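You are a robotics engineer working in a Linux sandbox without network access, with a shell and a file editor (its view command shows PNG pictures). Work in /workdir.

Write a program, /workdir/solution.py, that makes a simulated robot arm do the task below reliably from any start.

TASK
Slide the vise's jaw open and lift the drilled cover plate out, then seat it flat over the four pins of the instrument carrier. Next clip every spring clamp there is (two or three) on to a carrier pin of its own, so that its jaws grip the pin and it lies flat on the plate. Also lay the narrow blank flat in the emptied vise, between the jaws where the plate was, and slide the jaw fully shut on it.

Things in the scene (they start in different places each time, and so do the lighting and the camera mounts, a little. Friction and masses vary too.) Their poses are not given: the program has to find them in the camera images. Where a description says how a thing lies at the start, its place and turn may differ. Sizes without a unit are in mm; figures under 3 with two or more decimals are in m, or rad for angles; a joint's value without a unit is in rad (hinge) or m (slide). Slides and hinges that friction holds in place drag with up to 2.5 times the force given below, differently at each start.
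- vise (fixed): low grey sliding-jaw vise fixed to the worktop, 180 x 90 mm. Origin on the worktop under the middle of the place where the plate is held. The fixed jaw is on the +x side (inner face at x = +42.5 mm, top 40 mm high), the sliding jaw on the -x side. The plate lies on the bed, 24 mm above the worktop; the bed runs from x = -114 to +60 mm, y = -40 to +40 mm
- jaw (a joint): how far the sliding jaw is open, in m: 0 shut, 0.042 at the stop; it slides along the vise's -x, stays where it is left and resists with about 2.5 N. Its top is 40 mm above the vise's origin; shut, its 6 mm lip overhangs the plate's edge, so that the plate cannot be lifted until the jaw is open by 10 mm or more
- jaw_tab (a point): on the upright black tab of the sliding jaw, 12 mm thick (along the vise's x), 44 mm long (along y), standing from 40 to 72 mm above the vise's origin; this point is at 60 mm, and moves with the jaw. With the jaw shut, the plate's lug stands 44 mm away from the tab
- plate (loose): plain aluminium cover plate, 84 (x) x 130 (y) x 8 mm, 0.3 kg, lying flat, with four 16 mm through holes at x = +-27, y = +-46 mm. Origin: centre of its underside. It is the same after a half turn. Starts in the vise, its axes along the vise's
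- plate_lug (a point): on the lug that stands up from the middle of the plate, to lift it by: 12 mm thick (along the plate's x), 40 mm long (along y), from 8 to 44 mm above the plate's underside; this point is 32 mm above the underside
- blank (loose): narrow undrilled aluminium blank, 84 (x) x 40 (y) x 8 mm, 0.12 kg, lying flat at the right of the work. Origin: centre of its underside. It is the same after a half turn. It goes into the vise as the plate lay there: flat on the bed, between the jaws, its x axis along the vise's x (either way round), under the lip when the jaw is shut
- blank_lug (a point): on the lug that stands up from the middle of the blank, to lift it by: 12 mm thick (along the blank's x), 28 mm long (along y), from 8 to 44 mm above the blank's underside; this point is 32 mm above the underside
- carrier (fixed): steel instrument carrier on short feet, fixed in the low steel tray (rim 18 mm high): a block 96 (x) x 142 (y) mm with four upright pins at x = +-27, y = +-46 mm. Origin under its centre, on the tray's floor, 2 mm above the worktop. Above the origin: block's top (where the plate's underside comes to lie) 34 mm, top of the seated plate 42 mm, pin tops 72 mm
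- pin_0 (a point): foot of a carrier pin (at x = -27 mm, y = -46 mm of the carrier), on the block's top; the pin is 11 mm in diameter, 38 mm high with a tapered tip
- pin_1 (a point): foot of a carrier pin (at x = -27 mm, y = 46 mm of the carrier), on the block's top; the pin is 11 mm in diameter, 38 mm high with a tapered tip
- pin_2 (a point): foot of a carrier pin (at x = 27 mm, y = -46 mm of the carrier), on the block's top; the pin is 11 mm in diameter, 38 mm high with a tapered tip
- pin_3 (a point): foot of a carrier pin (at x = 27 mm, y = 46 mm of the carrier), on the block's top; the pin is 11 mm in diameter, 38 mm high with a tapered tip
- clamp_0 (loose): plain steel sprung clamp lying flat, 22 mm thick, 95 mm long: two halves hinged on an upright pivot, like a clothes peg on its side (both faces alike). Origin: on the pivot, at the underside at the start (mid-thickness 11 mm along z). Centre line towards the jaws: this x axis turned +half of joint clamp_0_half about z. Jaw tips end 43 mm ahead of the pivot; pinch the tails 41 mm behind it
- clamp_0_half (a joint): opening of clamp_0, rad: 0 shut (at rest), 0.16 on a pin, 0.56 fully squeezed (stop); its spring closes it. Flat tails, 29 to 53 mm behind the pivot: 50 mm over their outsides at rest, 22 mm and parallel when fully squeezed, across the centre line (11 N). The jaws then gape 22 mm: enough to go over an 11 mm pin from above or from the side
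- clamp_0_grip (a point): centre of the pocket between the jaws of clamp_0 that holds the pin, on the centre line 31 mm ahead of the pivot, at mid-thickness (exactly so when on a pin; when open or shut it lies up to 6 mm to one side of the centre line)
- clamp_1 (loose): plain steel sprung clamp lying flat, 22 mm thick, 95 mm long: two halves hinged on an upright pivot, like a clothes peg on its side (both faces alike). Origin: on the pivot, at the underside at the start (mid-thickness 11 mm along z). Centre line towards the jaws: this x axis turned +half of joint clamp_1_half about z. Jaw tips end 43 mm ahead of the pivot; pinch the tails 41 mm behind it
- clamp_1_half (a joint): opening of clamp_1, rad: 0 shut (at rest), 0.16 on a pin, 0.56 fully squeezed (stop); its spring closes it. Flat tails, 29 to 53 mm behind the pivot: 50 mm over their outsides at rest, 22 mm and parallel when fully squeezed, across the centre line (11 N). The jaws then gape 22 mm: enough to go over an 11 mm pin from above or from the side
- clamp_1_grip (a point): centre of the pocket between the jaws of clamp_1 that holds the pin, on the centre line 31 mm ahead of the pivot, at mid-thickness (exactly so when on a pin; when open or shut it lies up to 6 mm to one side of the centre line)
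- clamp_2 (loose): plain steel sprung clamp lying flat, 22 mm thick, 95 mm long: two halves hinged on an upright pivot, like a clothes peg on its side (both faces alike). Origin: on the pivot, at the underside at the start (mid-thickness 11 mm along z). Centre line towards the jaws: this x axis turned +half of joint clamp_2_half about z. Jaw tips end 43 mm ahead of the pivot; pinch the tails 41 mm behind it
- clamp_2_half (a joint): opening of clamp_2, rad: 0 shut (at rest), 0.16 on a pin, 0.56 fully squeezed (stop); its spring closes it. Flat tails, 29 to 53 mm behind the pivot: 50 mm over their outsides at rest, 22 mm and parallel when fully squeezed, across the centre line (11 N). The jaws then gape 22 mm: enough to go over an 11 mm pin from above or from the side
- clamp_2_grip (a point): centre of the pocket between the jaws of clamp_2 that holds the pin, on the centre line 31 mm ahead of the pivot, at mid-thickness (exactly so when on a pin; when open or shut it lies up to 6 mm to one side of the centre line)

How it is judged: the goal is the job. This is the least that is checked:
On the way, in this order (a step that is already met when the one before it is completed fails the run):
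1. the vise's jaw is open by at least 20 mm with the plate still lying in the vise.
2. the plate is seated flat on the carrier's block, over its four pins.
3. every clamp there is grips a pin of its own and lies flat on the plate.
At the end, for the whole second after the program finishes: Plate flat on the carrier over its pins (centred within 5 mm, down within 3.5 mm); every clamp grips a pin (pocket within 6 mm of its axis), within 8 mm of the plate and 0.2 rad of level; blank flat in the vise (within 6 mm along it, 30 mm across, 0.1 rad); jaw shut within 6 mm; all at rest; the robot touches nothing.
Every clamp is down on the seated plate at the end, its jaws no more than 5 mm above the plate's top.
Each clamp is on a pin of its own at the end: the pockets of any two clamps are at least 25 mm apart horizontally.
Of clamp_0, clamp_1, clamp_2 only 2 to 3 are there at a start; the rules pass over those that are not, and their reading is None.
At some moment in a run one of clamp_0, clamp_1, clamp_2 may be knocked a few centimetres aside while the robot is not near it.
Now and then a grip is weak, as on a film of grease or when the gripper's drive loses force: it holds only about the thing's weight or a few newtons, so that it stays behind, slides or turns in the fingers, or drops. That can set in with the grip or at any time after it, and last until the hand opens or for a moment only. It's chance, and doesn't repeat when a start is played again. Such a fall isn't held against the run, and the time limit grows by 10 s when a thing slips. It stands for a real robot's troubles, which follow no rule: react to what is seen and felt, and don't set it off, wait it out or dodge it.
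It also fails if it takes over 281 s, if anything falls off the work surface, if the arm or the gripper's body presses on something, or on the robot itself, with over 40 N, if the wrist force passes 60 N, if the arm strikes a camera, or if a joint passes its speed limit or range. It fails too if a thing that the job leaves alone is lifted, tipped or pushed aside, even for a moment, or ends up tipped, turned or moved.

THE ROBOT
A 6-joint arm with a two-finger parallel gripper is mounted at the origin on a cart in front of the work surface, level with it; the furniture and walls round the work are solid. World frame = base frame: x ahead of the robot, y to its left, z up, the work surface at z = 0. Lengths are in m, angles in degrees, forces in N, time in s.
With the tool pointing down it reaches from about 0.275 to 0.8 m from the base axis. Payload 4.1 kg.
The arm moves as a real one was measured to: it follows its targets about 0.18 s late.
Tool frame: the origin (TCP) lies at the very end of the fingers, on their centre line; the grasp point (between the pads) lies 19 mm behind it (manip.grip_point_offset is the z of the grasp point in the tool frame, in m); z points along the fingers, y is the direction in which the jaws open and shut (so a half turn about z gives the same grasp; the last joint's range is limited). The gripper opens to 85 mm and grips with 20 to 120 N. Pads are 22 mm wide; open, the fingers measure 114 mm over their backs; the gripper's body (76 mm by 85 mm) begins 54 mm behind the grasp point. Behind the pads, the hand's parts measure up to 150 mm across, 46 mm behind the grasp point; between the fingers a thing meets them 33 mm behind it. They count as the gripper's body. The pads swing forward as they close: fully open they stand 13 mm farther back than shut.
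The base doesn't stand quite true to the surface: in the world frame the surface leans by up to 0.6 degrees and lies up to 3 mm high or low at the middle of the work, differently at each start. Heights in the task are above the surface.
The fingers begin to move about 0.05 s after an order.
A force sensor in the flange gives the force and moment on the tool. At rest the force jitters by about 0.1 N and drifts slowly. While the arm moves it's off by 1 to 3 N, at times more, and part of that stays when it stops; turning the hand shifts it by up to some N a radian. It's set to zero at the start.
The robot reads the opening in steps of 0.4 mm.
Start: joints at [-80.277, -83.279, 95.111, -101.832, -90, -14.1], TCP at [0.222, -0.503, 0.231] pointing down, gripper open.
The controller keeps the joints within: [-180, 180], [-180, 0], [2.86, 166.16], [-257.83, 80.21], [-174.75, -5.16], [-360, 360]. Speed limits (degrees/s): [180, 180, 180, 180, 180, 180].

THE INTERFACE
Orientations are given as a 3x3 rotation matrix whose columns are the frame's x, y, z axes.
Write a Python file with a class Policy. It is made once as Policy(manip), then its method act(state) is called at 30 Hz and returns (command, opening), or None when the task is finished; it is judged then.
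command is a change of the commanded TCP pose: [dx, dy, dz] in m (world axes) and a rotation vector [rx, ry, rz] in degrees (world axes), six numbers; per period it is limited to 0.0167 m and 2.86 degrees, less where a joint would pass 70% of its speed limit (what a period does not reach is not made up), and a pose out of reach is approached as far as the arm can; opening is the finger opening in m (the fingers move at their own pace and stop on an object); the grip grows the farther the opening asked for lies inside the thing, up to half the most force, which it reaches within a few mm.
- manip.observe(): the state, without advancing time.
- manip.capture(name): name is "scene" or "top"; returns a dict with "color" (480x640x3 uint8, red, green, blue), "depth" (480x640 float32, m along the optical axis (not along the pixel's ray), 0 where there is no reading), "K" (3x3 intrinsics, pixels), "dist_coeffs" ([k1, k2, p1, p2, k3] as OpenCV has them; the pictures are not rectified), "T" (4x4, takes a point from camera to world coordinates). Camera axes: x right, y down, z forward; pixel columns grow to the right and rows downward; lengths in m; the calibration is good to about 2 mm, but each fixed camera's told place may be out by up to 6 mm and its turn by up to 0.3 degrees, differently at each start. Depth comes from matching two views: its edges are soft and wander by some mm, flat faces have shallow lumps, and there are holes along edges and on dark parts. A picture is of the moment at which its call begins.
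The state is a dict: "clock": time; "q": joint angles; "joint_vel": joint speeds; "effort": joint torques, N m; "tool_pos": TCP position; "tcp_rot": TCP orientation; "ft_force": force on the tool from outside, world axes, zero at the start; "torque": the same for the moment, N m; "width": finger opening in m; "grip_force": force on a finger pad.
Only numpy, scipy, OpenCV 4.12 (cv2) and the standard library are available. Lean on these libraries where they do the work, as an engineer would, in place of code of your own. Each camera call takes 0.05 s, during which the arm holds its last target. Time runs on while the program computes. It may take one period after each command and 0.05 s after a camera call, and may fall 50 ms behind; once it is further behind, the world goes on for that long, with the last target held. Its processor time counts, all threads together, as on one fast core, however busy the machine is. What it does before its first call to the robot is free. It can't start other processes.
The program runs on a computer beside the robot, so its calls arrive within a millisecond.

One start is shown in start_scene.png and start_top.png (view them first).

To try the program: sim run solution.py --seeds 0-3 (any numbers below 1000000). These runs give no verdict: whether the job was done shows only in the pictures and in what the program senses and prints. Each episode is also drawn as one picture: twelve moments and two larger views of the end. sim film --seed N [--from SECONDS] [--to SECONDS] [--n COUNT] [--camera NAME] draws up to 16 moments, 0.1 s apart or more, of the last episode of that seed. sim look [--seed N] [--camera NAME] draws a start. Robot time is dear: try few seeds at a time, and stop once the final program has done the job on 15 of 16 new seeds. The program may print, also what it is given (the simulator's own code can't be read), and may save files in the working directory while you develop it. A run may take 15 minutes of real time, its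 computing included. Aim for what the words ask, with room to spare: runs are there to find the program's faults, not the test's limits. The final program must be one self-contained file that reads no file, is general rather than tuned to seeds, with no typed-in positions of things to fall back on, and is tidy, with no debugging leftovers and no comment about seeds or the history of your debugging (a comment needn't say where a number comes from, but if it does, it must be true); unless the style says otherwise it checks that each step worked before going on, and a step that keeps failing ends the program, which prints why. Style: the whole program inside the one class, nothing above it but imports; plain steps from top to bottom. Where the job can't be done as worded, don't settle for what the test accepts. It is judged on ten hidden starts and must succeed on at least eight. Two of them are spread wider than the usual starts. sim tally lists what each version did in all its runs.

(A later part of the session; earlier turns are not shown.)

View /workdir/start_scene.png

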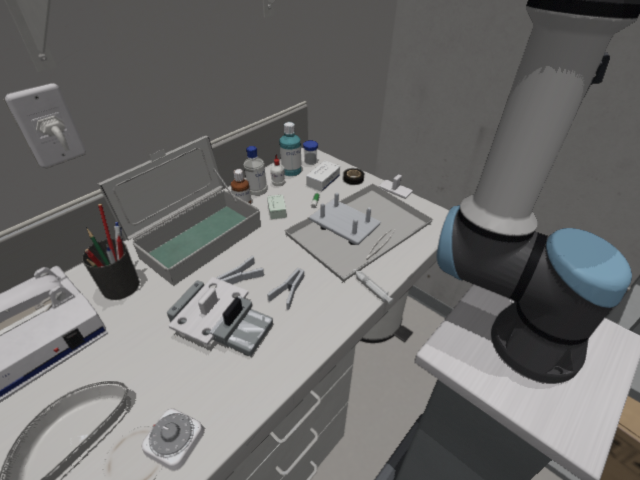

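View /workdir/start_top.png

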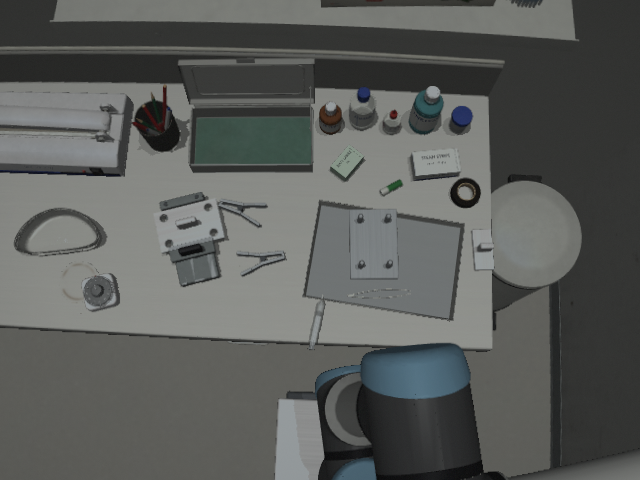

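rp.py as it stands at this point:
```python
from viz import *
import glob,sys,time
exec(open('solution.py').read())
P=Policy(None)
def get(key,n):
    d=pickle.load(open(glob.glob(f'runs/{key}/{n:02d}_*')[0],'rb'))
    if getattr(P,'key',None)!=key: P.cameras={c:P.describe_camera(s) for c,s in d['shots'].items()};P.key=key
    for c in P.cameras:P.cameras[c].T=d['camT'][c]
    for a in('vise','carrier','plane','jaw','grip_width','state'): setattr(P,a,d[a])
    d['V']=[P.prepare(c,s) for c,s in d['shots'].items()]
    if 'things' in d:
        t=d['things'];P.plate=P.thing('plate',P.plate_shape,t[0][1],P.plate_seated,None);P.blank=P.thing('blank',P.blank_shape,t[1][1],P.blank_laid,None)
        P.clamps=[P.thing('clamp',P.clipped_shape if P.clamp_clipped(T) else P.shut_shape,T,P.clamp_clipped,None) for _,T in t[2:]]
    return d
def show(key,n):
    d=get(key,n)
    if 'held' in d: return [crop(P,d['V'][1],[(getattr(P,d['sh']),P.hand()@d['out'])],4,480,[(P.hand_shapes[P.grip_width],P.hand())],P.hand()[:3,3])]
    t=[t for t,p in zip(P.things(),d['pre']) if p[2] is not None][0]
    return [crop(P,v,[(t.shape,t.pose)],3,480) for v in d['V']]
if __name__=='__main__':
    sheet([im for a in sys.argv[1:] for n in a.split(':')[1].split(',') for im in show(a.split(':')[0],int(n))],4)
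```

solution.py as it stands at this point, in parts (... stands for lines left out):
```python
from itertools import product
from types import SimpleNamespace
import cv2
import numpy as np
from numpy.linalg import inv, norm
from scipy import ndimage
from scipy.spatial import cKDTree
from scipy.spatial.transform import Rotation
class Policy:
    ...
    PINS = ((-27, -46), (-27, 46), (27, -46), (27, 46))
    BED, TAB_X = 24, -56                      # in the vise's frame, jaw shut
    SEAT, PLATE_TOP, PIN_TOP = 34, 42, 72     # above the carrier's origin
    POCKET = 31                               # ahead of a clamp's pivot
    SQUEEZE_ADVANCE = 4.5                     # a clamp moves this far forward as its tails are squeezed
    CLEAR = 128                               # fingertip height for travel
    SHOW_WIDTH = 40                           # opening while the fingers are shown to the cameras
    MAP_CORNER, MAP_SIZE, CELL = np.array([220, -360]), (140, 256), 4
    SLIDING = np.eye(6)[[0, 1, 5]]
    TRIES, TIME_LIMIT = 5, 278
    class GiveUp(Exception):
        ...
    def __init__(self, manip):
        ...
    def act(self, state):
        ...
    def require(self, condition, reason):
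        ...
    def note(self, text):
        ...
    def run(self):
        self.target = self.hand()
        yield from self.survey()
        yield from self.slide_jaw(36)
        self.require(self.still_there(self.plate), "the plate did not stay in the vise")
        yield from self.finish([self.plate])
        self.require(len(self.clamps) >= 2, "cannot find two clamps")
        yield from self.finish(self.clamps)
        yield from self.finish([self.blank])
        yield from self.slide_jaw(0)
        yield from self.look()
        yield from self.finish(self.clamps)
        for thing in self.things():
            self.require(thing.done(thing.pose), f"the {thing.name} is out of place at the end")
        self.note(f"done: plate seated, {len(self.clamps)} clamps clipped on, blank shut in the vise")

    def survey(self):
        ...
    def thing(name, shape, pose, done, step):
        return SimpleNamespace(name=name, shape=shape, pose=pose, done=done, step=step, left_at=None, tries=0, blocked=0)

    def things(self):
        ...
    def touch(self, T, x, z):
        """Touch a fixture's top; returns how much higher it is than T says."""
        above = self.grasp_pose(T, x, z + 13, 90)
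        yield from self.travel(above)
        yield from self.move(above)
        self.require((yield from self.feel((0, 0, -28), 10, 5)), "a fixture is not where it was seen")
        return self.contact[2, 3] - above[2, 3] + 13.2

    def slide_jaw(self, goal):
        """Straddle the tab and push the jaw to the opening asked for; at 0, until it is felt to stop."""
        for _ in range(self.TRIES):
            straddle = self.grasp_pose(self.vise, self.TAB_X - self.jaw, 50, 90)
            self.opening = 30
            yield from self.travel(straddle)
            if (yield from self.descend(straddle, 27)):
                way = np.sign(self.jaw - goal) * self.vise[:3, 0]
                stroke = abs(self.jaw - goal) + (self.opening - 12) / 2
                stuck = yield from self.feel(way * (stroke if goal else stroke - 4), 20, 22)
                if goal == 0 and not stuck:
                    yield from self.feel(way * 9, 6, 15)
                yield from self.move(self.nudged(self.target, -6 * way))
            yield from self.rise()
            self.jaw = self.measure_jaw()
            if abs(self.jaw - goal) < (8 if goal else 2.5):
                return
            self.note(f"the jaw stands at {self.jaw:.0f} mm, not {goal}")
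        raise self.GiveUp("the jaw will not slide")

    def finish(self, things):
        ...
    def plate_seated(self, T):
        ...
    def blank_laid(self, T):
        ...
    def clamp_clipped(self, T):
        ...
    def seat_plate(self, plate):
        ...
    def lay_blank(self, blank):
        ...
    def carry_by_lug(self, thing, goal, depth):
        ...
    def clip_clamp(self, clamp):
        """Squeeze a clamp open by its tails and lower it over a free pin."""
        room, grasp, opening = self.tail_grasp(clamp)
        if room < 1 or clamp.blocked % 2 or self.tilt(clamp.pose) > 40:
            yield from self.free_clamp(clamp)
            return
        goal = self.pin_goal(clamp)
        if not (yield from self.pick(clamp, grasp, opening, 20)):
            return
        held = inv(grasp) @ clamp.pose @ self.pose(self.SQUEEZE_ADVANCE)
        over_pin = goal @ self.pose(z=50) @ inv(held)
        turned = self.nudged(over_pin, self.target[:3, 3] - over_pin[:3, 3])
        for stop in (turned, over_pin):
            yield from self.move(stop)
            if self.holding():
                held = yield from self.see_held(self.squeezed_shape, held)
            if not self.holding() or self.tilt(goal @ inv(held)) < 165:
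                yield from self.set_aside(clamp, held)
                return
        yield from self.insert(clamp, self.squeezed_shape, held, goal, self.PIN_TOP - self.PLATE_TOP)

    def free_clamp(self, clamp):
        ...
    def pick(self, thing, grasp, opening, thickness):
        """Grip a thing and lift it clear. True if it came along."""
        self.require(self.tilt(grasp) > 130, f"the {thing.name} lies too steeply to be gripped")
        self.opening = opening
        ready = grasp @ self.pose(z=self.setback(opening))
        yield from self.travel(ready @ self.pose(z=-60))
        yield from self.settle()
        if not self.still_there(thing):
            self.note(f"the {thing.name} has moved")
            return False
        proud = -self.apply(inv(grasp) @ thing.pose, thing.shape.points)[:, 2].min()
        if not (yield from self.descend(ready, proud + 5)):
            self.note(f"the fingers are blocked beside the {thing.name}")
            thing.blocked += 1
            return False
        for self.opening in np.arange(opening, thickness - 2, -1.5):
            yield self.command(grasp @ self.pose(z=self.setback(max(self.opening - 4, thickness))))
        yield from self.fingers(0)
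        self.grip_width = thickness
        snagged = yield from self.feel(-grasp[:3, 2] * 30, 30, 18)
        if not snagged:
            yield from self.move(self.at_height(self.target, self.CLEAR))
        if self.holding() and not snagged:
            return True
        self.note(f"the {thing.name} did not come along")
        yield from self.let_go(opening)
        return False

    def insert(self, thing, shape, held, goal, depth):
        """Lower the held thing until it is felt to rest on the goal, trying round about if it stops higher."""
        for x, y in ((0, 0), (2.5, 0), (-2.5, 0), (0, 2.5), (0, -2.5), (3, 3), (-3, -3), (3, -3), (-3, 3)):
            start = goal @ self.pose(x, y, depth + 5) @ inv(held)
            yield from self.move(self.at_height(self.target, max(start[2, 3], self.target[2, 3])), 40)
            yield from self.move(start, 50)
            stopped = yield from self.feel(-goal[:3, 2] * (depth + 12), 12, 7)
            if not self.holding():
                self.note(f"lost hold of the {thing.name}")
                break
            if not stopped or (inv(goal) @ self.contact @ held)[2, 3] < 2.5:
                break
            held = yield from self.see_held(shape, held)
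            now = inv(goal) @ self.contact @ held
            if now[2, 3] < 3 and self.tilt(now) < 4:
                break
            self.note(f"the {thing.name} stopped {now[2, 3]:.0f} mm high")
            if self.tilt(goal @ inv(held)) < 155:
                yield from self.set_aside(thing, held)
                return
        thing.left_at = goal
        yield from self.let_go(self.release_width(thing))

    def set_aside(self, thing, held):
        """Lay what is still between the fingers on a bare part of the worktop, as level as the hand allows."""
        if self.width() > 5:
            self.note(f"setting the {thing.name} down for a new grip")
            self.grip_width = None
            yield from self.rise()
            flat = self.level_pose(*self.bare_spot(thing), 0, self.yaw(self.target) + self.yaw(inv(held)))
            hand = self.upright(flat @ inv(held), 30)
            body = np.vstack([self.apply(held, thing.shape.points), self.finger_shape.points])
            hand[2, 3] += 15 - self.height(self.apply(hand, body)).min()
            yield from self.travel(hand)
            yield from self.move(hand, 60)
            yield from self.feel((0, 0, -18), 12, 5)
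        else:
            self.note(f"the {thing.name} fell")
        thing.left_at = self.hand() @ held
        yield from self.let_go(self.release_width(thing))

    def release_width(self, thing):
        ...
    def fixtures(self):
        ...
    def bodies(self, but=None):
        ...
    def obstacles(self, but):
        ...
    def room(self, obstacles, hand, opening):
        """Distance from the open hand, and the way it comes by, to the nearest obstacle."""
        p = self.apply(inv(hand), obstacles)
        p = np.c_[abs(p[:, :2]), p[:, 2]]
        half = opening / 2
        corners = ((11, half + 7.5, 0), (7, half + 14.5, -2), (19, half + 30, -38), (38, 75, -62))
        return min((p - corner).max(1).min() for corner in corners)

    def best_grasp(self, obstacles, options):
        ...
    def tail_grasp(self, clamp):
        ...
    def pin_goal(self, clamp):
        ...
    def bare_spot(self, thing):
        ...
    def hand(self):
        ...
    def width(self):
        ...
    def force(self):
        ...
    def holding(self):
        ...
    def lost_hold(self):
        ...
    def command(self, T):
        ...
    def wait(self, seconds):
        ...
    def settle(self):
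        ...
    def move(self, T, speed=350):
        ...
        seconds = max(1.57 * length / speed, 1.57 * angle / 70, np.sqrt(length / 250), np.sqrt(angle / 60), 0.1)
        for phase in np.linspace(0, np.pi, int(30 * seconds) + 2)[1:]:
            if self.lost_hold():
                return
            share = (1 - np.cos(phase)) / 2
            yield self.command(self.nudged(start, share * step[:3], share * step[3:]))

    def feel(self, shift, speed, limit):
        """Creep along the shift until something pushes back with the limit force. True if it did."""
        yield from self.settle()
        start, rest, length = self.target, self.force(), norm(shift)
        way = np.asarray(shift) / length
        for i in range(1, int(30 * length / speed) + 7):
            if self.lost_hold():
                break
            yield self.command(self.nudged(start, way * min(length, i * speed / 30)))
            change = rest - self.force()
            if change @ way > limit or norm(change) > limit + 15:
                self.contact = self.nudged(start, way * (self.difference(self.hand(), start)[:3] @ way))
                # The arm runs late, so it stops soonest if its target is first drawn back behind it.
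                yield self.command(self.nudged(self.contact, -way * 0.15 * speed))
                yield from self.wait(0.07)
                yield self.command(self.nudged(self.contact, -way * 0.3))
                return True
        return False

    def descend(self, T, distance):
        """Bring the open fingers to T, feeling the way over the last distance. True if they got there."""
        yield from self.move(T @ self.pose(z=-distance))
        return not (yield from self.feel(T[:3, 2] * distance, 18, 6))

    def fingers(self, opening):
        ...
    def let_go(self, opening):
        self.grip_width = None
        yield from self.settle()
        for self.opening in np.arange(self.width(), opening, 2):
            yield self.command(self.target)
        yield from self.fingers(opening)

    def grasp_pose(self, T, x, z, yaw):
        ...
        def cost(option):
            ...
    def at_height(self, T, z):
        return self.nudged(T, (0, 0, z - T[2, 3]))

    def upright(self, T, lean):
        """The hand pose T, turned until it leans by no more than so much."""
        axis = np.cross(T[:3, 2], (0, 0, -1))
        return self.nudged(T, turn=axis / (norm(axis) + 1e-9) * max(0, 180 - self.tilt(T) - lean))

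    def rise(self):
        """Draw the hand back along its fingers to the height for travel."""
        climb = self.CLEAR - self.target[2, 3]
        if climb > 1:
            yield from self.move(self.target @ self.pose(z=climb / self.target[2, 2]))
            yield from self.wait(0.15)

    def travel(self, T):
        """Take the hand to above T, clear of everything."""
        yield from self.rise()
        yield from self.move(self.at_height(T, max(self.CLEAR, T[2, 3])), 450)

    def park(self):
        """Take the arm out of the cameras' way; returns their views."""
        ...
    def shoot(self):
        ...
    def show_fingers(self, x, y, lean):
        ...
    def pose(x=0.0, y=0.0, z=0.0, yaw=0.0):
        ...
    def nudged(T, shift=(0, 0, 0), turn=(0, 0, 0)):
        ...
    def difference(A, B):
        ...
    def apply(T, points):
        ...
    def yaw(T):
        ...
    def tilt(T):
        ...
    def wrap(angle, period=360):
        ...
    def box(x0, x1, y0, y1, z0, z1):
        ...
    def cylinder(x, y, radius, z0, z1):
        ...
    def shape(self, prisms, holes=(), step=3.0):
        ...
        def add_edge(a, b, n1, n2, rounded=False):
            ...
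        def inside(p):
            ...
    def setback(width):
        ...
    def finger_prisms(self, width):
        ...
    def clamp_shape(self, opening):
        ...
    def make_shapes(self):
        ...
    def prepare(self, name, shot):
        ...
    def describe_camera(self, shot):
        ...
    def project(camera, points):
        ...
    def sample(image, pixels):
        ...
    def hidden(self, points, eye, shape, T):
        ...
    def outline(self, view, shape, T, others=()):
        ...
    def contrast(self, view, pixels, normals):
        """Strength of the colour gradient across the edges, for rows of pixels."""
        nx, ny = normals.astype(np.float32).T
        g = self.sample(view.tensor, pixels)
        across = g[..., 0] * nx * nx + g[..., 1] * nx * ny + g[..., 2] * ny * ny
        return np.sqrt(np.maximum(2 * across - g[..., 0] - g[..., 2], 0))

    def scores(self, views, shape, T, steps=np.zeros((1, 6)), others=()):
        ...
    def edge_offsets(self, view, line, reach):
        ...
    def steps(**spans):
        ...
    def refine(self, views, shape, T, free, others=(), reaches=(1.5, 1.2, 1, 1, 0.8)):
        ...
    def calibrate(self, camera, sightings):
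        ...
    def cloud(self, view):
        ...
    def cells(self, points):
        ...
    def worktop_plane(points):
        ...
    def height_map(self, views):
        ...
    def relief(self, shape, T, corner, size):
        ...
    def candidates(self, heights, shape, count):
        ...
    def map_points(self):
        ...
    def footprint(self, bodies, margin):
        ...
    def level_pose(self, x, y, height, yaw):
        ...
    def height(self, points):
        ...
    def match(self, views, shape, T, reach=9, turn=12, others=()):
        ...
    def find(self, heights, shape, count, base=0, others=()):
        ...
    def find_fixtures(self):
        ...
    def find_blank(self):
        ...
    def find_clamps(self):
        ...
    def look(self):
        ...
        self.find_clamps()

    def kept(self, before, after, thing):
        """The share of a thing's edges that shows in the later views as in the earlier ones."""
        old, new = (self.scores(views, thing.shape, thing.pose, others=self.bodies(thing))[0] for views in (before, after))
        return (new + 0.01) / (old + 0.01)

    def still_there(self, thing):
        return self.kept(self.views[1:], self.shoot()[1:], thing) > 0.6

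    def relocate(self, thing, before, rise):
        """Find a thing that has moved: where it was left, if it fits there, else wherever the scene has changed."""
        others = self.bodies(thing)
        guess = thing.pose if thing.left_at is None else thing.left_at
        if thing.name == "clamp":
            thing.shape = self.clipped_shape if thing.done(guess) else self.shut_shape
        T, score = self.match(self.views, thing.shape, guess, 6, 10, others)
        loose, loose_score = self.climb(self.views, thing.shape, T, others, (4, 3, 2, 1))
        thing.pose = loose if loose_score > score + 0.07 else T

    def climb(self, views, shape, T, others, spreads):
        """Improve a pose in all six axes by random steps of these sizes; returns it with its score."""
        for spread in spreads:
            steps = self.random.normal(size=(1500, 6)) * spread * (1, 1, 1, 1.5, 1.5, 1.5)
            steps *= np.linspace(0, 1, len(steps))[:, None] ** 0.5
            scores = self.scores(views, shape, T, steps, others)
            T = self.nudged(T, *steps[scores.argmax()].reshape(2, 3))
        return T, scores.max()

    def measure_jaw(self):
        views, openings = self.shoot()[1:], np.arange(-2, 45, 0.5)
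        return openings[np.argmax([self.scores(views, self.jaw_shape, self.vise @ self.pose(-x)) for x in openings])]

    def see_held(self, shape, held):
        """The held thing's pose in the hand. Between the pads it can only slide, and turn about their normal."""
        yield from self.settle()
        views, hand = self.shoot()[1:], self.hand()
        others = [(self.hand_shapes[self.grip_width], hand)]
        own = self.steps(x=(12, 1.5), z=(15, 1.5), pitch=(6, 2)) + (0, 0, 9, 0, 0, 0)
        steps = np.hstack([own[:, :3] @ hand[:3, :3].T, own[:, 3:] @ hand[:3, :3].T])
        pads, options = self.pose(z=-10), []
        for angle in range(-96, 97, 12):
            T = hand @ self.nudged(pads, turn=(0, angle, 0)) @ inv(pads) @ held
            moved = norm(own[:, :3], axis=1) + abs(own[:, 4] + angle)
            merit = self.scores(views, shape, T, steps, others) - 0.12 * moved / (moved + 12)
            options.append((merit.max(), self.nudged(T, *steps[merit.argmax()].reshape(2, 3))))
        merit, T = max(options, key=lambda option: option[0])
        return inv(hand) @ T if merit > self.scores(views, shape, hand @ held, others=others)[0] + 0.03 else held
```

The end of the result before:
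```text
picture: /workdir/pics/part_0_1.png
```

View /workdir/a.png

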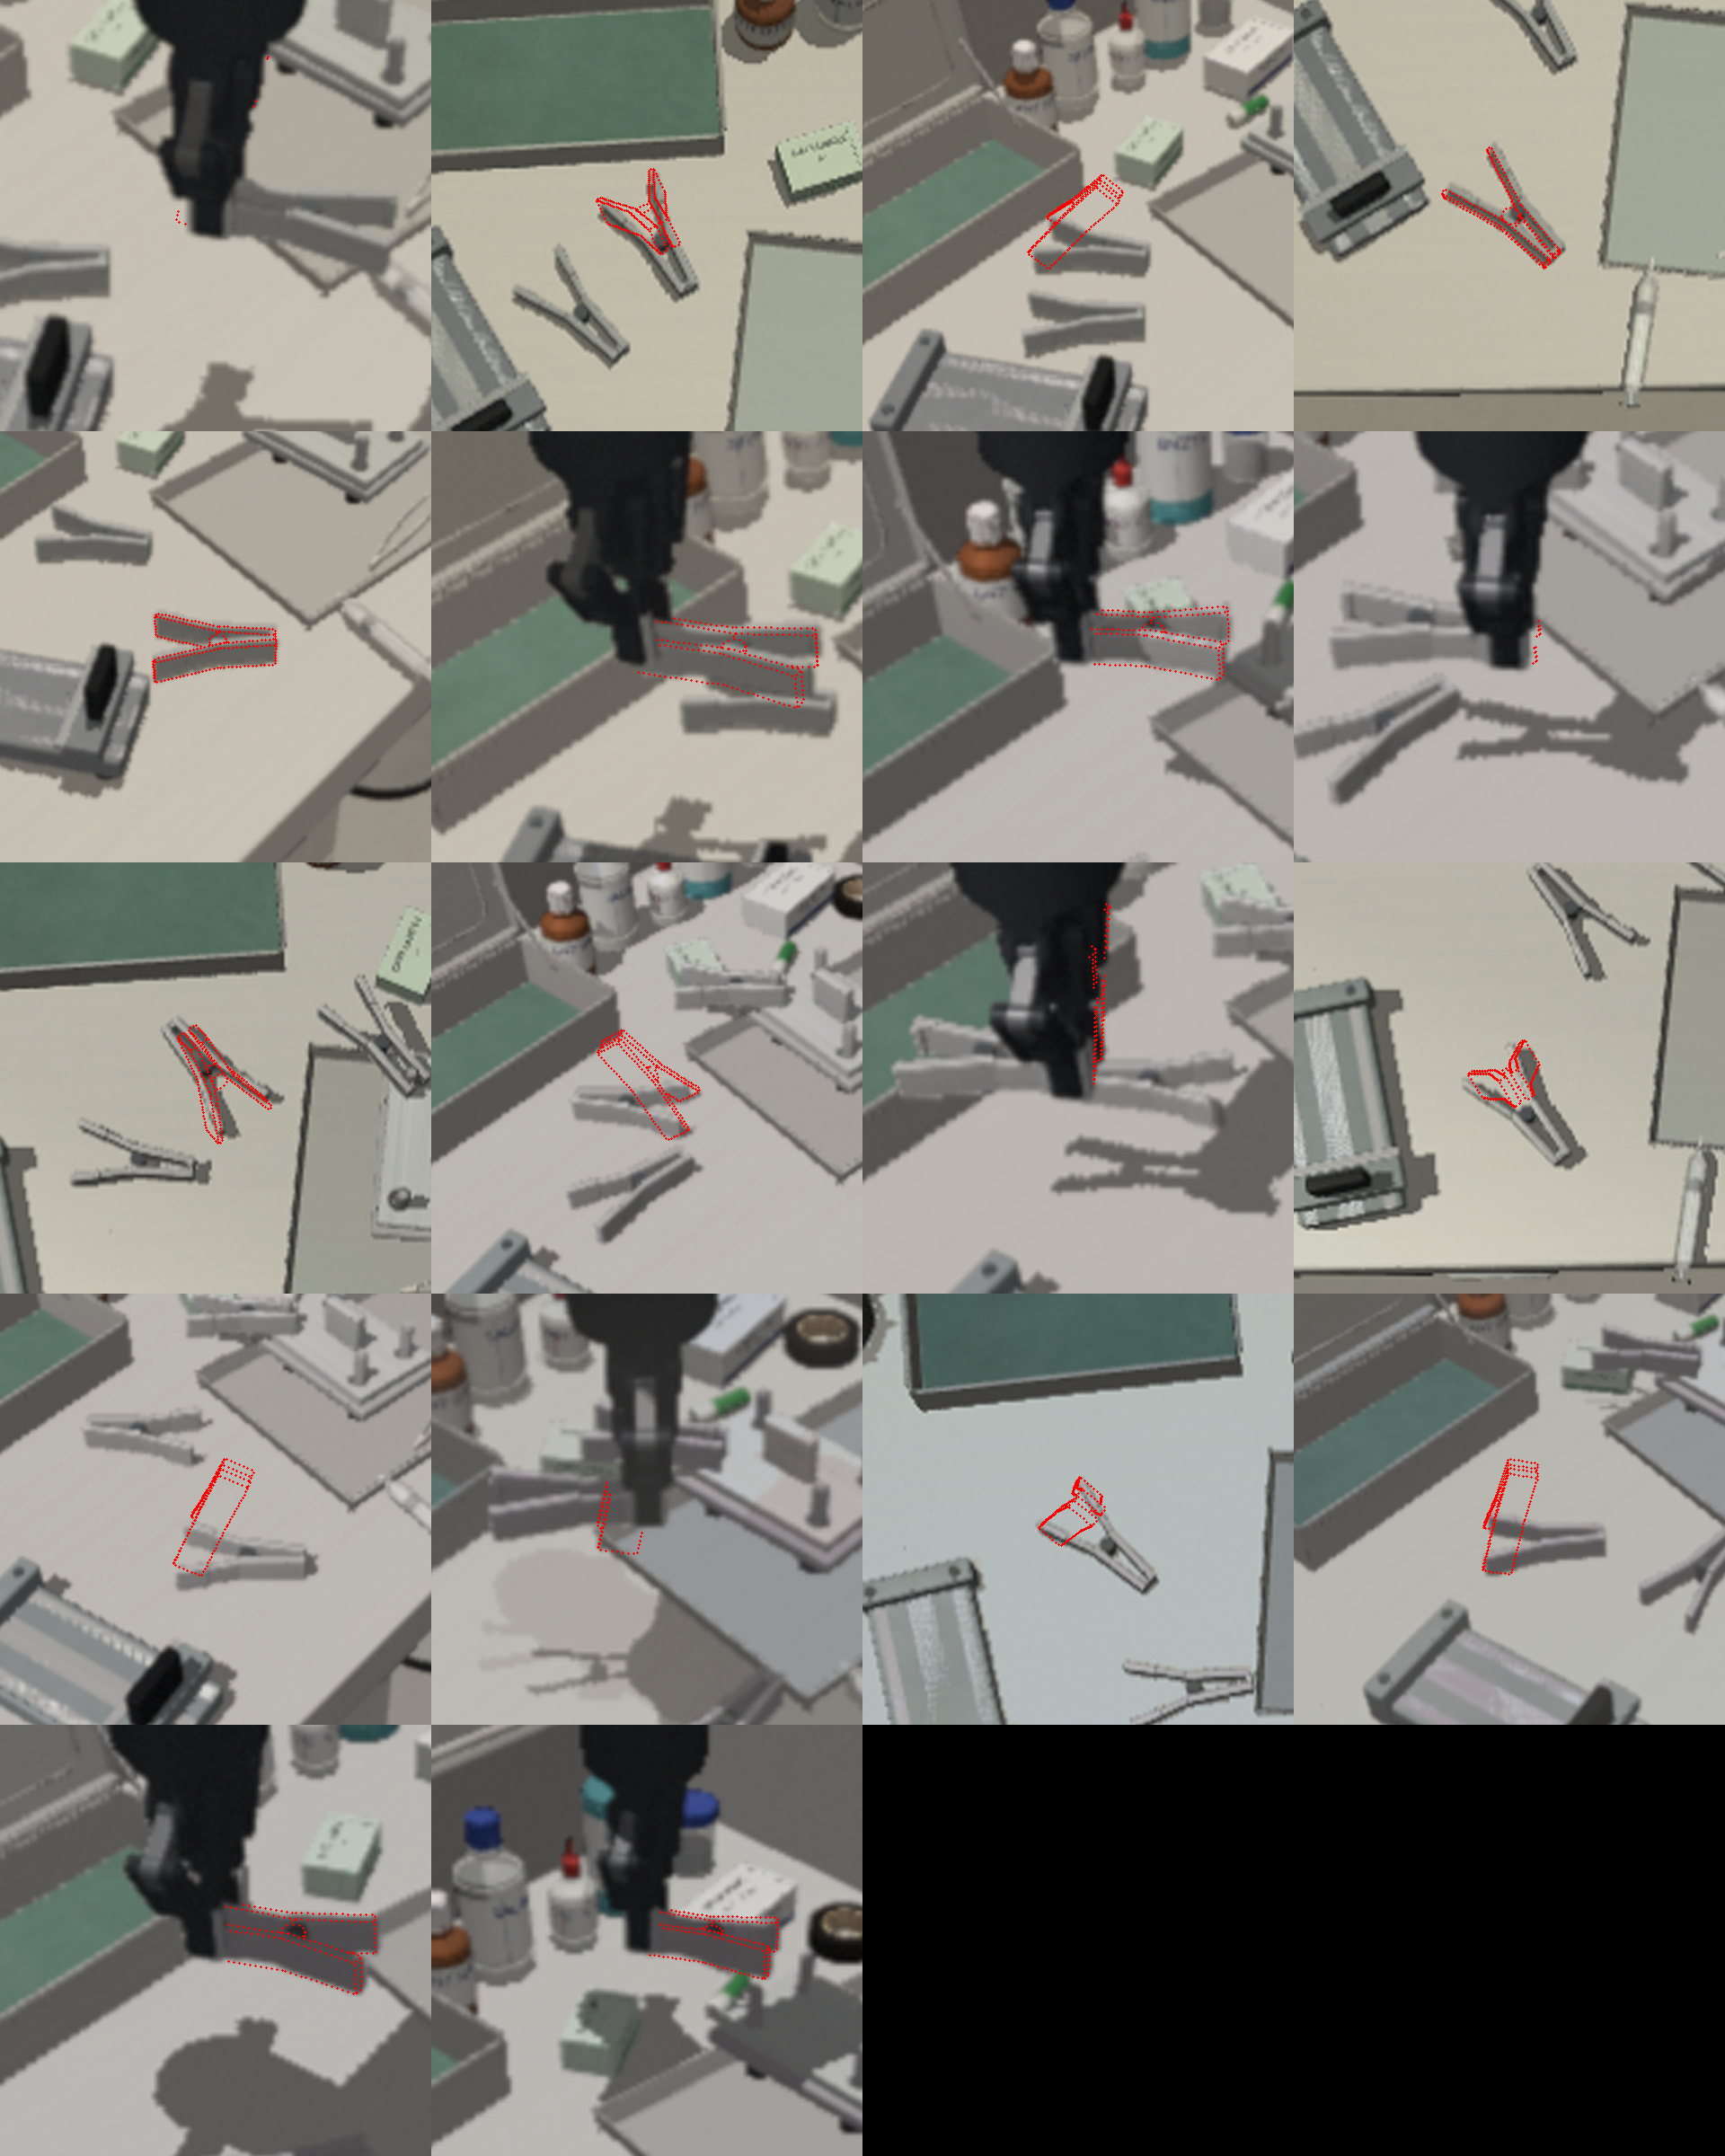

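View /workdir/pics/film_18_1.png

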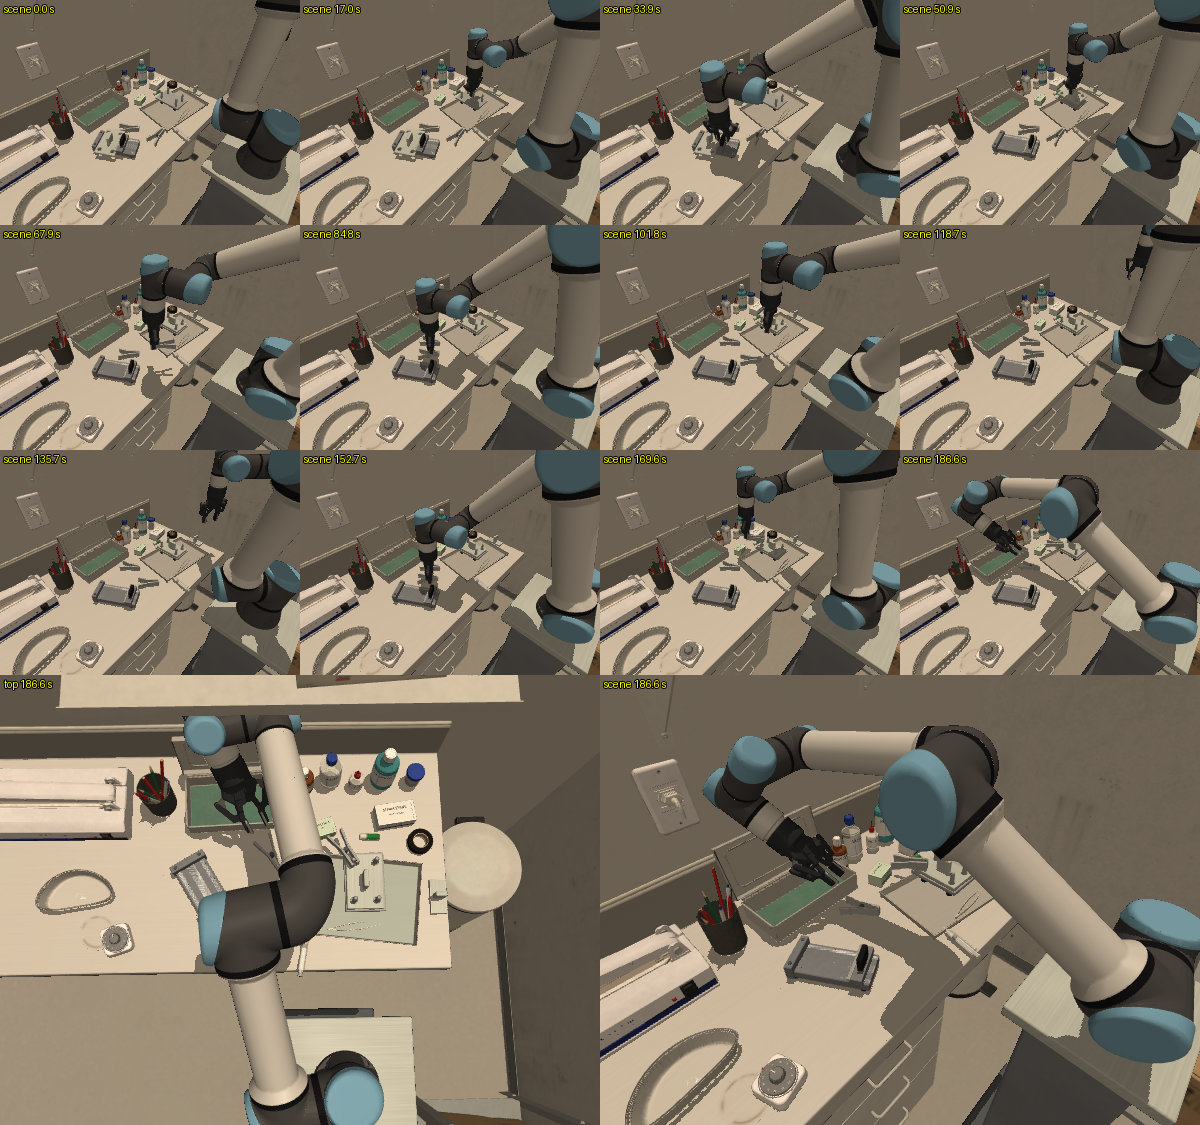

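```bash
cd /workdir; export OPENBLAS_NUM_THREADS=1; cat > ed.py <<'E'
class Ed:
    def __init__(s,f='solution.py'): s.f=f; s.s=open(f).read()
    def r(s,a,b):
        assert s.s.count(a)==1,(s.s.count(a),a); s.s=s.s.replace(a,b)
    def between(s,a,b,t):
        i=s.s.index(a); j=s.s.index(b,i+1) if b else len(s.s); s.s=s.s[:i]+t+s.s[j:]
    def save(s): open(s.f,'w').write(s.s)
E
python3 - <<'E'
from ed import Ed
e=Ed()
e.r("        self.require(self.still_there(self.plate), \"the plate did not stay in the vise\")\n","")
e.r("(0, 0, -28), 10, 5)","(0, 0, -28), 9, 4)")
e.r("left_at=None, tries=0, blocked=0)","\n                               left_at=None, tries=0, blocked=False, doubted=False)")
e.s=e.s.replace("step=step, \n","step=step,\n")
e.between("            if (yield from self.descend(straddle","            yield from self.rise()",'''            yield from self.move(straddle)
            way = np.sign(self.jaw - goal) * self.vise[:3, 0]
            stroke = abs(self.jaw - goal) + (self.opening - 12) / 2
            stuck = yield from self.feel(way * (stroke if goal else stroke - 4), 18, 18)
            if goal == 0 and not stuck:
                yield from self.feel(way * 9, 6, 15)
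            yield from self.move(self.nudged(self.target, -6 * way))
''')
e.r("room < 1 or clamp.blocked % 2 or self.tilt(clamp.pose) > 40:","room < 1 or clamp.blocked:")
e.r('''        if not (yield from self.pick(clamp, grasp, opening, 20)):
            return
        held = inv(grasp) @ clamp.pose @ self.pose(self.SQUEEZE_ADVANCE)
''','''        if not (yield from self.pick(clamp, grasp, opening, 20)):
            return
        held = inv(grasp) @ clamp.pose @ self.pose(self.SQUEEZE_ADVANCE)
        if self.tilt(clamp.pose) > 4:
            yield from self.set_aside(clamp, held)
            return
''')
e.r('self.tilt(grasp) > 130','self.tilt(grasp) > 135')
e.r('''        if not self.still_there(thing):
            self.note(f"the {thing.name} has moved")''','''        thing.doubted = not thing.doubted and not self.still_there(thing)
        if thing.doubted:
            self.note(f"the {thing.name} seems to have moved")''')
e.between("        if not (yield from self.descend(ready","        for self.opening",'''        if not (yield from self.descend(ready, proud + 4)):
            self.note(f"the fingers are blocked beside the {thing.name}")
            thing.blocked = not thing.blocked
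            return False
        thing.blocked = False
''')
e.r("self.feel(-grasp[:3, 2] * 30, 30, 18)","self.feel((0, 0, 6 if thing.tries == 1 else 30), 15, 20)")
e.r('''            stopped = yield from self.feel(-goal[:3, 2] * (depth + 12), 12, 7)
''','''            limit = 4 if thing.name == "clamp" else 7
            stopped = yield from self.feel(-goal[:3, 2] * (depth + 7.5), 12, limit, ease=5)
''')
e.r('''def feel(self, shift, speed, limit):
        """Creep along the shift until something pushes back with the limit force. True if it did."""''','''def feel(self, shift, speed, limit, ease=0):
        """Creep along the shift, slower over the last stretch, until the limit force pushes back. True if it did."""''')
e.between("        for i in range(1, int(30 * length","        return False\n\n    def descend",'''        for gone in np.r_[0:length - ease:speed / 30, length - ease:length:speed / 75, [length] * 6]:
            if self.lost_hold():
                break
            yield self.command(self.nudged(start, way * gone))
            change = rest - self.force()
            if change @ way > limit or norm(change) > limit + 15:
                self.contact = self.nudged(start, way * (self.difference(self.hand(), start)[:3] @ way))
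                yield self.command(self.nudged(self.contact, -0.2 * way))
                return True
''')
e.r("distance, 18, 6))","distance, 13, 6))")
e.between("    def rise","    def travel",'''    def rise(self):
        """Draw the hand up to the height for travel, at first along its fingers if it leans."""
        if self.target[2, 3] < self.CLEAR - 1:
            if self.tilt(self.target) < 177:
                yield from self.move(self.target @ self.pose(z=-35))
            yield from self.move(self.at_height(self.target, self.CLEAR))
            yield from self.wait(0.1)

''')
e.r("ready @ self.pose(z=-60))","ready @ self.pose(z=-35))")
e.r("(19, half + 30, -38), (38, 75, -62))","(19, half + 30, -38), (19, 72, -58), (42, 42, -71))")
e.between("            flat = self.level_pose(*self.bare_spot","            body =",'''            spot, obstacles = self.bare_spot(thing), self.obstacles(thing)
            yaw = self.yaw(self.target) + self.yaw(inv(held))
            flat = max((self.level_pose(*spot, 0, yaw + turn) for turn in (0, 30, -30, 60, -60, 90, -90)),
                       key=lambda T: min(self.room(obstacles, self.grasp_pose(T, -39, 3, 0), 62), 10))
            hand = self.upright(flat @ inv(held), 30)
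''')
e.between("    def still_there","    def climb",'''    def still_there(self, thing):
        """Whether the side camera, which sees under the hovering hand, still has the thing where it was."""
        steps = self.steps(x=(15, 1.5), y=(15, 1.5), yaw=(14, 2))
        scores = self.scores(self.shoot()[1:], thing.shape, thing.pose, steps, self.bodies(thing))
        return scores[norm(steps, axis=1) < 3].max() > max(scores.max() - 0.06, 0.2)

    def relocate(self, thing, before, rise):
        """Find a thing that has moved: where it was left, if it fits there, else wherever the scene has changed."""
        others = self.bodies(thing)
        guess = thing.pose if thing.left_at is None else thing.left_at
        found = [self.polish(thing, guess, others)]
        if found[0][1] < 0.56:
            found += [self.polish(thing, T, others) for T in self.hunt(thing, before, rise, others)]
        thing.pose, score = max(found, key=lambda item: item[1])
        thing.shape = self.shape_at(thing, thing.pose)
        self.require(score > 0.38, f"cannot find the {thing.name} any more")

    def shape_at(self, thing, T):
        if thing.name != "clamp":
            return thing.shape
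        pocket = self.apply(inv(self.carrier) @ T, (self.POCKET, 0, 0))
        return self.clipped_shape if norm(self.PINS - pocket[:2], axis=1).min() < 8 else self.shut_shape

    def polish(self, thing, T, others):
        """The best pose near T, and its score. It lies flat on a known surface unless another fits clearly better."""
        shape = self.shape_at(thing, T)
        levels = np.array([0, self.BED, 2 + self.SEAT, 2 + self.PLATE_TOP])
        level = levels[abs(levels - self.height(T[:3, 3])).argmin()]
        flat, flat_score = self.match(self.views, shape, self.level_pose(*T[:2, 3], level, self.yaw(T)), 9, 10, others)
        loose, score = max((self.climb(self.views, shape, start, others, (3, 3, 2, 1)) for start in (T, flat)),
                           key=lambda item: item[1])
        return (loose, score - 0.06) if score - 0.06 > flat_score else (flat, flat_score)

    def hunt(self, thing, before, rise, others):
        """Likely poses of a fallen thing, bred from random ones on the edges that are new in the pictures."""
        fresh, grid, lumps = [], self.map_points(), cv2.GaussianBlur(rise, (0, 0), 3)
        for old, view in zip(before, self.views):
            changed = cv2.dilate(np.float32(abs(view.colour - old.colour).max(2) > 5), np.ones((3, 3)))
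            fresh.append(SimpleNamespace(**{**vars(view), "tensor": view.tensor * changed[..., None]}))
            pixels = self.project(view.camera, grid + self.heights[..., None] * (0, 0, 1))
            lumps *= self.sample(cv2.GaussianBlur(changed, (0, 0), 7), pixels)
        lumps[(norm(grid[..., :2], axis=2) < 300) | (ndimage.maximum_filter(self.heights, 5) > 130)] = 0
        places = [grid.reshape(-1, 3)[lumps.argmax(), :2]]
        if self.scores(fresh, thing.shape, thing.pose, self.steps(x=(12, 3), y=(12, 3)), others).max() > 0.2:
            places.append(thing.pose[:2, 3])
        shape = self.shut_shape if thing.name == "clamp" else thing.shape
        found = [self.climb(fresh, shape, T, others, (5, 3))
                 for place in places for T in self.breed(fresh, shape, place)]
        found = [self.climb(fresh, shape, T, others, (5, 4, 3, 2))
                 for T, _ in sorted(found, key=lambda item: -item[1])[:8]]
        return [T for T, _ in sorted(found, key=lambda item: -item[1])[:3]]

    def breed(self, views, shape, place):
        """Evolve separate families of poses near a place towards the pictures' edges; returns the best of each."""
        leans = [(0, 0, yaw) for yaw in range(0, 360, 20)]
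        leans += [(*side, yaw) for side in ((90, 0), (0, 45)) for yaw in range(0, 360, 60)]
        families, size, kept = len(leans), 200, 16
        turns = np.repeat(Rotation.from_euler("xyz", leans, degrees=True).as_matrix(), size, 0)
        spots = np.c_[np.tile(place, (len(turns), 1)), self.random.choice((0, 0, 0, 20, 44, 70), len(turns))]
        some = self.random.choice(np.flatnonzero(~shape.rounded), 90, replace=False)
        points, along = np.float32(shape.points[some]), np.float32(shape.along[some])
        for spread in (15, 10, 8, 7, 6, 5, 4, 3, 2.5, 2):
            noise = self.random.normal(size=(len(turns), 6)) * spread * self.random.uniform(0.2, 1, (len(turns), 1))
            turns, spots = Rotation.from_rotvec(noise[:, 3:], degrees=True).as_matrix() @ turns, spots + noise[:, :3]
            spots[:, 2] = np.maximum(spots[:, 2], 0)
            rotated, directions = (a @ np.float32(turns).transpose(0, 2, 1) for a in (points, along))
            origins = spots.copy()
            origins[:, 2] += place @ self.plane[:2] + self.plane[2] - rotated[..., 2].min(1)
            world, merit = rotated + np.float32(origins[:, None]), 0
            for view in views:
                strength = view.tensor[..., :1] + view.tensor[..., 2:]
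                soft = SimpleNamespace(tensor=cv2.GaussianBlur(view.tensor / (strength + 16), (0, 0), spread / 4))
                sight = view.camera.T[:3, 3] - origins.mean(0)
                normals = np.cross(directions, np.float32(sight / norm(sight))) @ np.float32(view.camera.T[:3, :2])
                normals /= norm(normals, axis=2, keepdims=True) + 1e-6
                facing = (sight @ turns @ shape.n1[some].T > 0) | (sight @ turns @ shape.n2[some].T > 0)
                contrast = self.contrast(soft, self.project(view.camera, world), normals)
                merit += (contrast * facing).sum(1) / facing.sum(1)
            best = np.argsort(-merit.reshape(families, size))[:, :kept] + size * np.arange(families)[:, None]
            poses = [np.block([[turns[i], origins[i, :, None]], [np.eye(4)[3]]]) for i in best[:, 0]]
            parents = best[:, np.arange(size) % kept].ravel()
            turns, spots = turns[parents], spots[parents]
        return poses

''')
e.r("nx, ny = normals.astype(np.float32).T","nx, ny = np.moveaxis(np.float32(normals), -1, 0)")
e.between("        for angle in range(-96, 97, 12):","        merit, T = max(options",'''        droop = np.sign(held[0, 0]) * np.arange(12, -97, -12) if shape is self.squeezed_shape else range(-24, 25, 12)
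        for angle in droop:
            T = hand @ self.nudged(pads, turn=(0, angle, 0)) @ inv(pads) @ held
            moved = norm(own[:, :3], axis=1) + abs(own[:, 4] + angle)
            merit = self.scores(views, shape, T, steps, others) - 0.12 * moved / (moved + 12)
            options.append((merit.max(), self.nudged(T, *steps[merit.argmax()].reshape(2, 3))))
''')
e.save()
E
cat > t6.py <<'E'
from rp import *
for f in sorted(glob.glob('runs/*/*held*')):
    _,k,n=f.split('/');d=get(k,int(n[:2]));P.shoot=lambda:d['V'];P.settle=lambda:iter(())
    sh=getattr(P,d['sh'])
    try: next(P.see_held(sh,d['held']))
    except StopIteration as e: r=e.value
    O=[(P.hand_shapes[P.grip_width],P.hand())]
    print(f,d['sh'],P.difference(inv(d['held'])@r,np.eye(4)),[P.scores(d['V'][1:],sh,P.hand()@h,others=O) for h in(d['held'],r)])
E
python3 t6.py; cat solution.py devtail.py > dev.py;  time sim run dev.py --seeds 2-5
```

```text
runs/155946/08_held.pkl plate_shape [0. 0. 0. 0. 0. 0.] [array([0.61]), array([0.61])]
runs/155946/10_held.pkl squeezed_shape [0. 0. 0. 0. 0. 0.] [array([0.55]), array([0.55])]
runs/155946/11_held.pkl squeezed_shape [0. 0. 0. 0. 0. 0.] [array([0.56]), array([0.56])]
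runs/155946/13_held.pkl squeezed_shape [ 0.  0.  0.  0.  0. -0.] [array([0.58]), array([0.58])]
runs/155946/15_held.pkl squeezed_shape [ 0.  0.  0.  0. -0. -0.] [array([0.61]), array([0.61])]
runs/160028/08_held.pkl plate_shape [-0.  0.  0.  0.  0. -0.] [array([0.42]), array([0.42])]
runs/160028/11_held.pkl squeezed_shape [0. 0. 0. 0. 0. 0.] [array([0.48]), array([0.48])]
runs/160028/12_held.pkl squeezed_shape [0. 0. 0. 0. 0. 0.] [array([0.49]), array([0.49])]
runs/182192/08_held.pkl plate_shape [-0.  0.  0.  0.  0.  0.] [array([0.49]), array([0.49])]
runs/182192/10_held.pkl squeezed_shape [ 0.  0.  0.  0.  0. -0.] [array([0.43]), array([0.43])]
runs/182192/11_held.pkl squeezed_shape [ 0.  0.  0.  0.  0. -0.] [array([0.46]), array([0.46])]
runs/182192/13_held.pkl squeezed_shape [ 0.  0.  0.  0.  0. -0.] [array([0.57]), array([0.57])]
runs/182192/15_held.pkl squeezed_shape [ 0.  0.  0.  0.  0. -0.] [array([0.59]), array([0.59])]
runs/182192/16_held.pkl squeezed_shape [ 0.  0.  0.  0.  0. -0.] [array([0.56]), array([0.56])]
runs/183261/08_held.pkl plate_shape [ 0.  0.  0.  0.  0. -0.] [array([0.48]), array([0.48])]
runs/183261/10_held.pkl squeezed_shape [ 3.   0.  -1.5  0.  -0.   0. ] [array([0.5]), array([0.58])]
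runs/183261/16_held.pkl squeezed_shape [ 0. -0.  0.  0. -0. -0.] [array([0.49]), array([0.49])]
runs/183261/17_held.pkl squeezed_shape [ 0. -0.  0.  0. -0. -0.] [array([0.54]), array([0.54])]
seed 2: ran (157.67 s, 5.1 s of it while the program computed)
  peaks (forces smoothed over 0.04 s; joint_speed as a share of its limit): {'wrist_N': 30.32, 'joint_speed': 0.66}
  printed:
    KEY 155946
     18.7 s:   touch -2.2
     18.8 s:   FORCE 32
     19.1 s:   FORCE 33
     24.9 s:   touch -1.9
     24.9 s: survey vise 0.62 car 0.51 plate 0.59 blank 0.55 clamp 0.67 clamp 0.65 clamp 0.65
     34.2 s:   jaw 34.5
     51.9 s:   inserted plate z 0.3
     54.6 s:   reloc plate [-0.8 -1.   0.  -0.   0.  -0.3] sc 0.63 done True [9]
     74.7 s:   inserted clamp z -1.1
     78.1 s:   reloc clamp [-3.3 -0.9  0.   0.   0.   0.8] sc 0.59 done True [12]
     98.2 s:   inserted clamp z -0.4
    101.5 s:   reloc clamp [-2.9 -0.7  0.  -0.  -0.  -1.2] sc 0.59 done True [15]
    119.3 s:   inserted clamp z -0.4
    122.4 s:   reloc clamp [-1.4  0.3 -0.   0.   0.   0.7] sc 0.62 done True [18]
    139.9 s:   inserted blank z -0.3
    143.8 s:   reloc blank [ 0.1  1.  -0.  -0.  -0.  -0.3] sc 0.63 done True [20]
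    152.6 s:   FORCE 32
    153.0 s:   jaw -1.0
    156.2 s:   kept blank 0.73 (2 views)
    156.2 s:   reloc blank [ 5.7 -0.7 -0.  -0.  -0.  -0.5] sc 0.64 done True [21]
    156.2 s: done: plate seated, 3 clamps clipped on, blank shut in the vise
seed 3: ran (142.25 s, 7.52 s of it while the program computed)
  peaks (forces smoothed over 0.04 s; joint_speed as a share of its limit): {'wrist_N': 26.89, 'joint_speed': 0.62}
  printed:
    KEY 160028
     18.7 s:   touch -1.0
     18.7 s:   FORCE 29
     19.1 s:   FORCE 31
     24.7 s:   touch -0.1
     24.7 s: survey vise 0.66 car 0.64 plate 0.61 blank 0.59 clamp 0.68 clamp 0.65
     34.2 s:   jaw 34.5
     52.3 s:   inserted plate z 0.4
     54.9 s:   reloc plate [-1.2 -1.2 -0.1 -0.   0.  -0.4] sc 0.69 done True [9]
     54.9 s:   kept clamp 0.69 (2 views)
     54.9 s:   reloc clamp [-3.3  5.  -0.  -0.1 -0.1 -2.9] sc 0.66 done False [9]
     75.4 s:   inserted clamp z -0.5
     78.6 s:   reloc clamp [-0.7  0.2 -0.1  0.  -0.  -1. ] sc 0.67 done True [12]
    100.8 s:   inserted clamp z -0.3
    104.3 s:   reloc clamp [-0.3  0.8 -0.  -0.   0.  -1.9] sc 0.65 done True [15]
    122.2 s:   inserted blank z -0.4
    127.2 s:   reloc blank [ 0.6  1.4 -0.  -0.   0.  -0.4] sc 0.67 done True [17]
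    136.5 s:   FORCE 30
    136.9 s:   jaw -1.0
    140.2 s:   kept blank 0.73 (2 views)
    140.2 s:   reloc blank [ 5.2  0.9 -0.1  0.  -0.   0.6] sc 0.67 done True [18]
    140.2 s: done: plate seated, 2 clamps clipped on, blank shut in the vise
seed 4: ran (171.01 s, 4.88 s of it while the program computed)
  peaks (forces smoothed over 0.04 s; joint_speed as a share of its limit): {'wrist_N': 27.92, 'joint_speed': 0.6}
  printed:
    KEY 182192
     18.2 s:   touch 2.8
     18.3 s:   FORCE 28
     18.7 s:   FORCE 28
     23.5 s:   touch 4.4
     23.5 s: survey vise 0.63 car 0.65 plate 0.59 blank 0.61 clamp 0.68 clamp 0.68 clamp 0.66
     32.5 s:   jaw 35.0
     39.4 s:   weak True w 11.4 f 27.7
     40.2 s: the plate did not come along
     40.2 s:   weak False w 1.6 f 0.0
     45.1 s:   reloc plate [-0.6  0.   0.   0.  -0.  -0.4] sc 0.65 done False [8]
     45.1 s: the plate is not in place yet, trying again
     57.0 s:   weak True w 11.8 f 24.5
     57.0 s:   weak False w 11.0 f 64.9
     59.1 s:   held [-0.  0. -3. -0. -0. -0.] [9]
     65.8 s:   inserted plate z 0.6
     68.5 s:   reloc plate [-1.  -0.5  0.   0.  -0.  -0.5] sc 0.67 done True [10]
     87.8 s:   inserted clamp z -1.0
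     91.0 s:   reloc clamp [-0.9 -2.4  0.   0.  -0.   2.8] sc 0.66 done True [13]
    109.3 s:   inserted clamp z -0.9
    112.1 s:   reloc clamp [-2.8  1.  -0.  -0.   0.   0.7] sc 0.66 done True [16]
    124.8 s:   held [ 1.5 -0.  -1.5  0.   2.  -0. ] [17]
    133.0 s:   inserted clamp z 0.6
    136.5 s:   reloc clamp [-3.4  0.8 -0.  -0.   0.   0.8] sc 0.68 done True [19]
    153.5 s:   inserted blank z -0.4
    157.3 s:   reloc blank [ 0.1  1.   0.   0.  -0.  -0.5] sc 0.64 done True [21]
    166.0 s:   FORCE 30
    166.4 s:   jaw -1.5
    169.6 s:   kept blank 0.71 (2 views)
    169.6 s:   reloc blank [ 5.5  1.   0.  -0.   0.   1.3] sc 0.65 done True [22]
    169.6 s: done: plate seated, 3 clamps clipped on, blank shut in the vise
seed 5: ran (157.19 s, 5.86 s of it while the program computed)
  peaks (forces smoothed over 0.04 s; joint_speed as a share of its limit): {'wrist_N': 28.22, 'joint_speed': 0.68}
  printed:
    KEY 148960
     18.9 s:   touch -4.7
     25.2 s:   touch -3.8
     25.2 s: survey vise 0.65 car 0.68 plate 0.57 blank 0.52 clamp 0.70 clamp 0.69 clamp 0.67
     35.5 s:   jaw 34.0
     53.4 s:   inserted plate z 0.3
     56.2 s:   reloc plate [-1.4 -1.7  0.  -0.1  0.  -0.3] sc 0.70 done True [9]
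     74.0 s:   inserted clamp z -1.5
     77.4 s:   reloc clamp [-1.9  0.1 -0.  -0.1 -0.   0.1] sc 0.70 done True [12]
     95.3 s:   inserted clamp z -0.9
     98.7 s:   reloc clamp [-2.3 -0.4  0.   0.1  0.   0.2] sc 0.70 done True [15]
    117.7 s:   inserted clamp z -0.4
    120.7 s:   reloc clamp [-0.4  0.1 -0.   0.1  0.  -0.4] sc 0.70 done True [18]
    138.6 s:   inserted blank z -0.4
    142.8 s:   reloc blank [-0.2  2.3 -0.  -0.  -0.  -0.7] sc 0.67 done True [20]
    151.8 s:   FORCE 31
    152.2 s:   jaw -2.0
    155.7 s:   kept blank 0.71 (2 views)
    155.7 s:   reloc blank [ 5.7  0.9 -0.   0.   0.   1.6] sc 0.68 done True [21]
    155.7 s: done: plate seated, 3 clamps clipped on, blank shut in the vise
seed 2 drawn, picture: /workdir/pics/film_22_2.png
seed 3 drawn, picture: /workdir/pics/film_22_3.png
seed 4 drawn, picture: /workdir/pics/film_22_4.png
seed 5 drawn, picture: /workdir/pics/film_22_5.png
4 run

real	8m45.708s
user	0m0.051s
sys	0m0.020s
```

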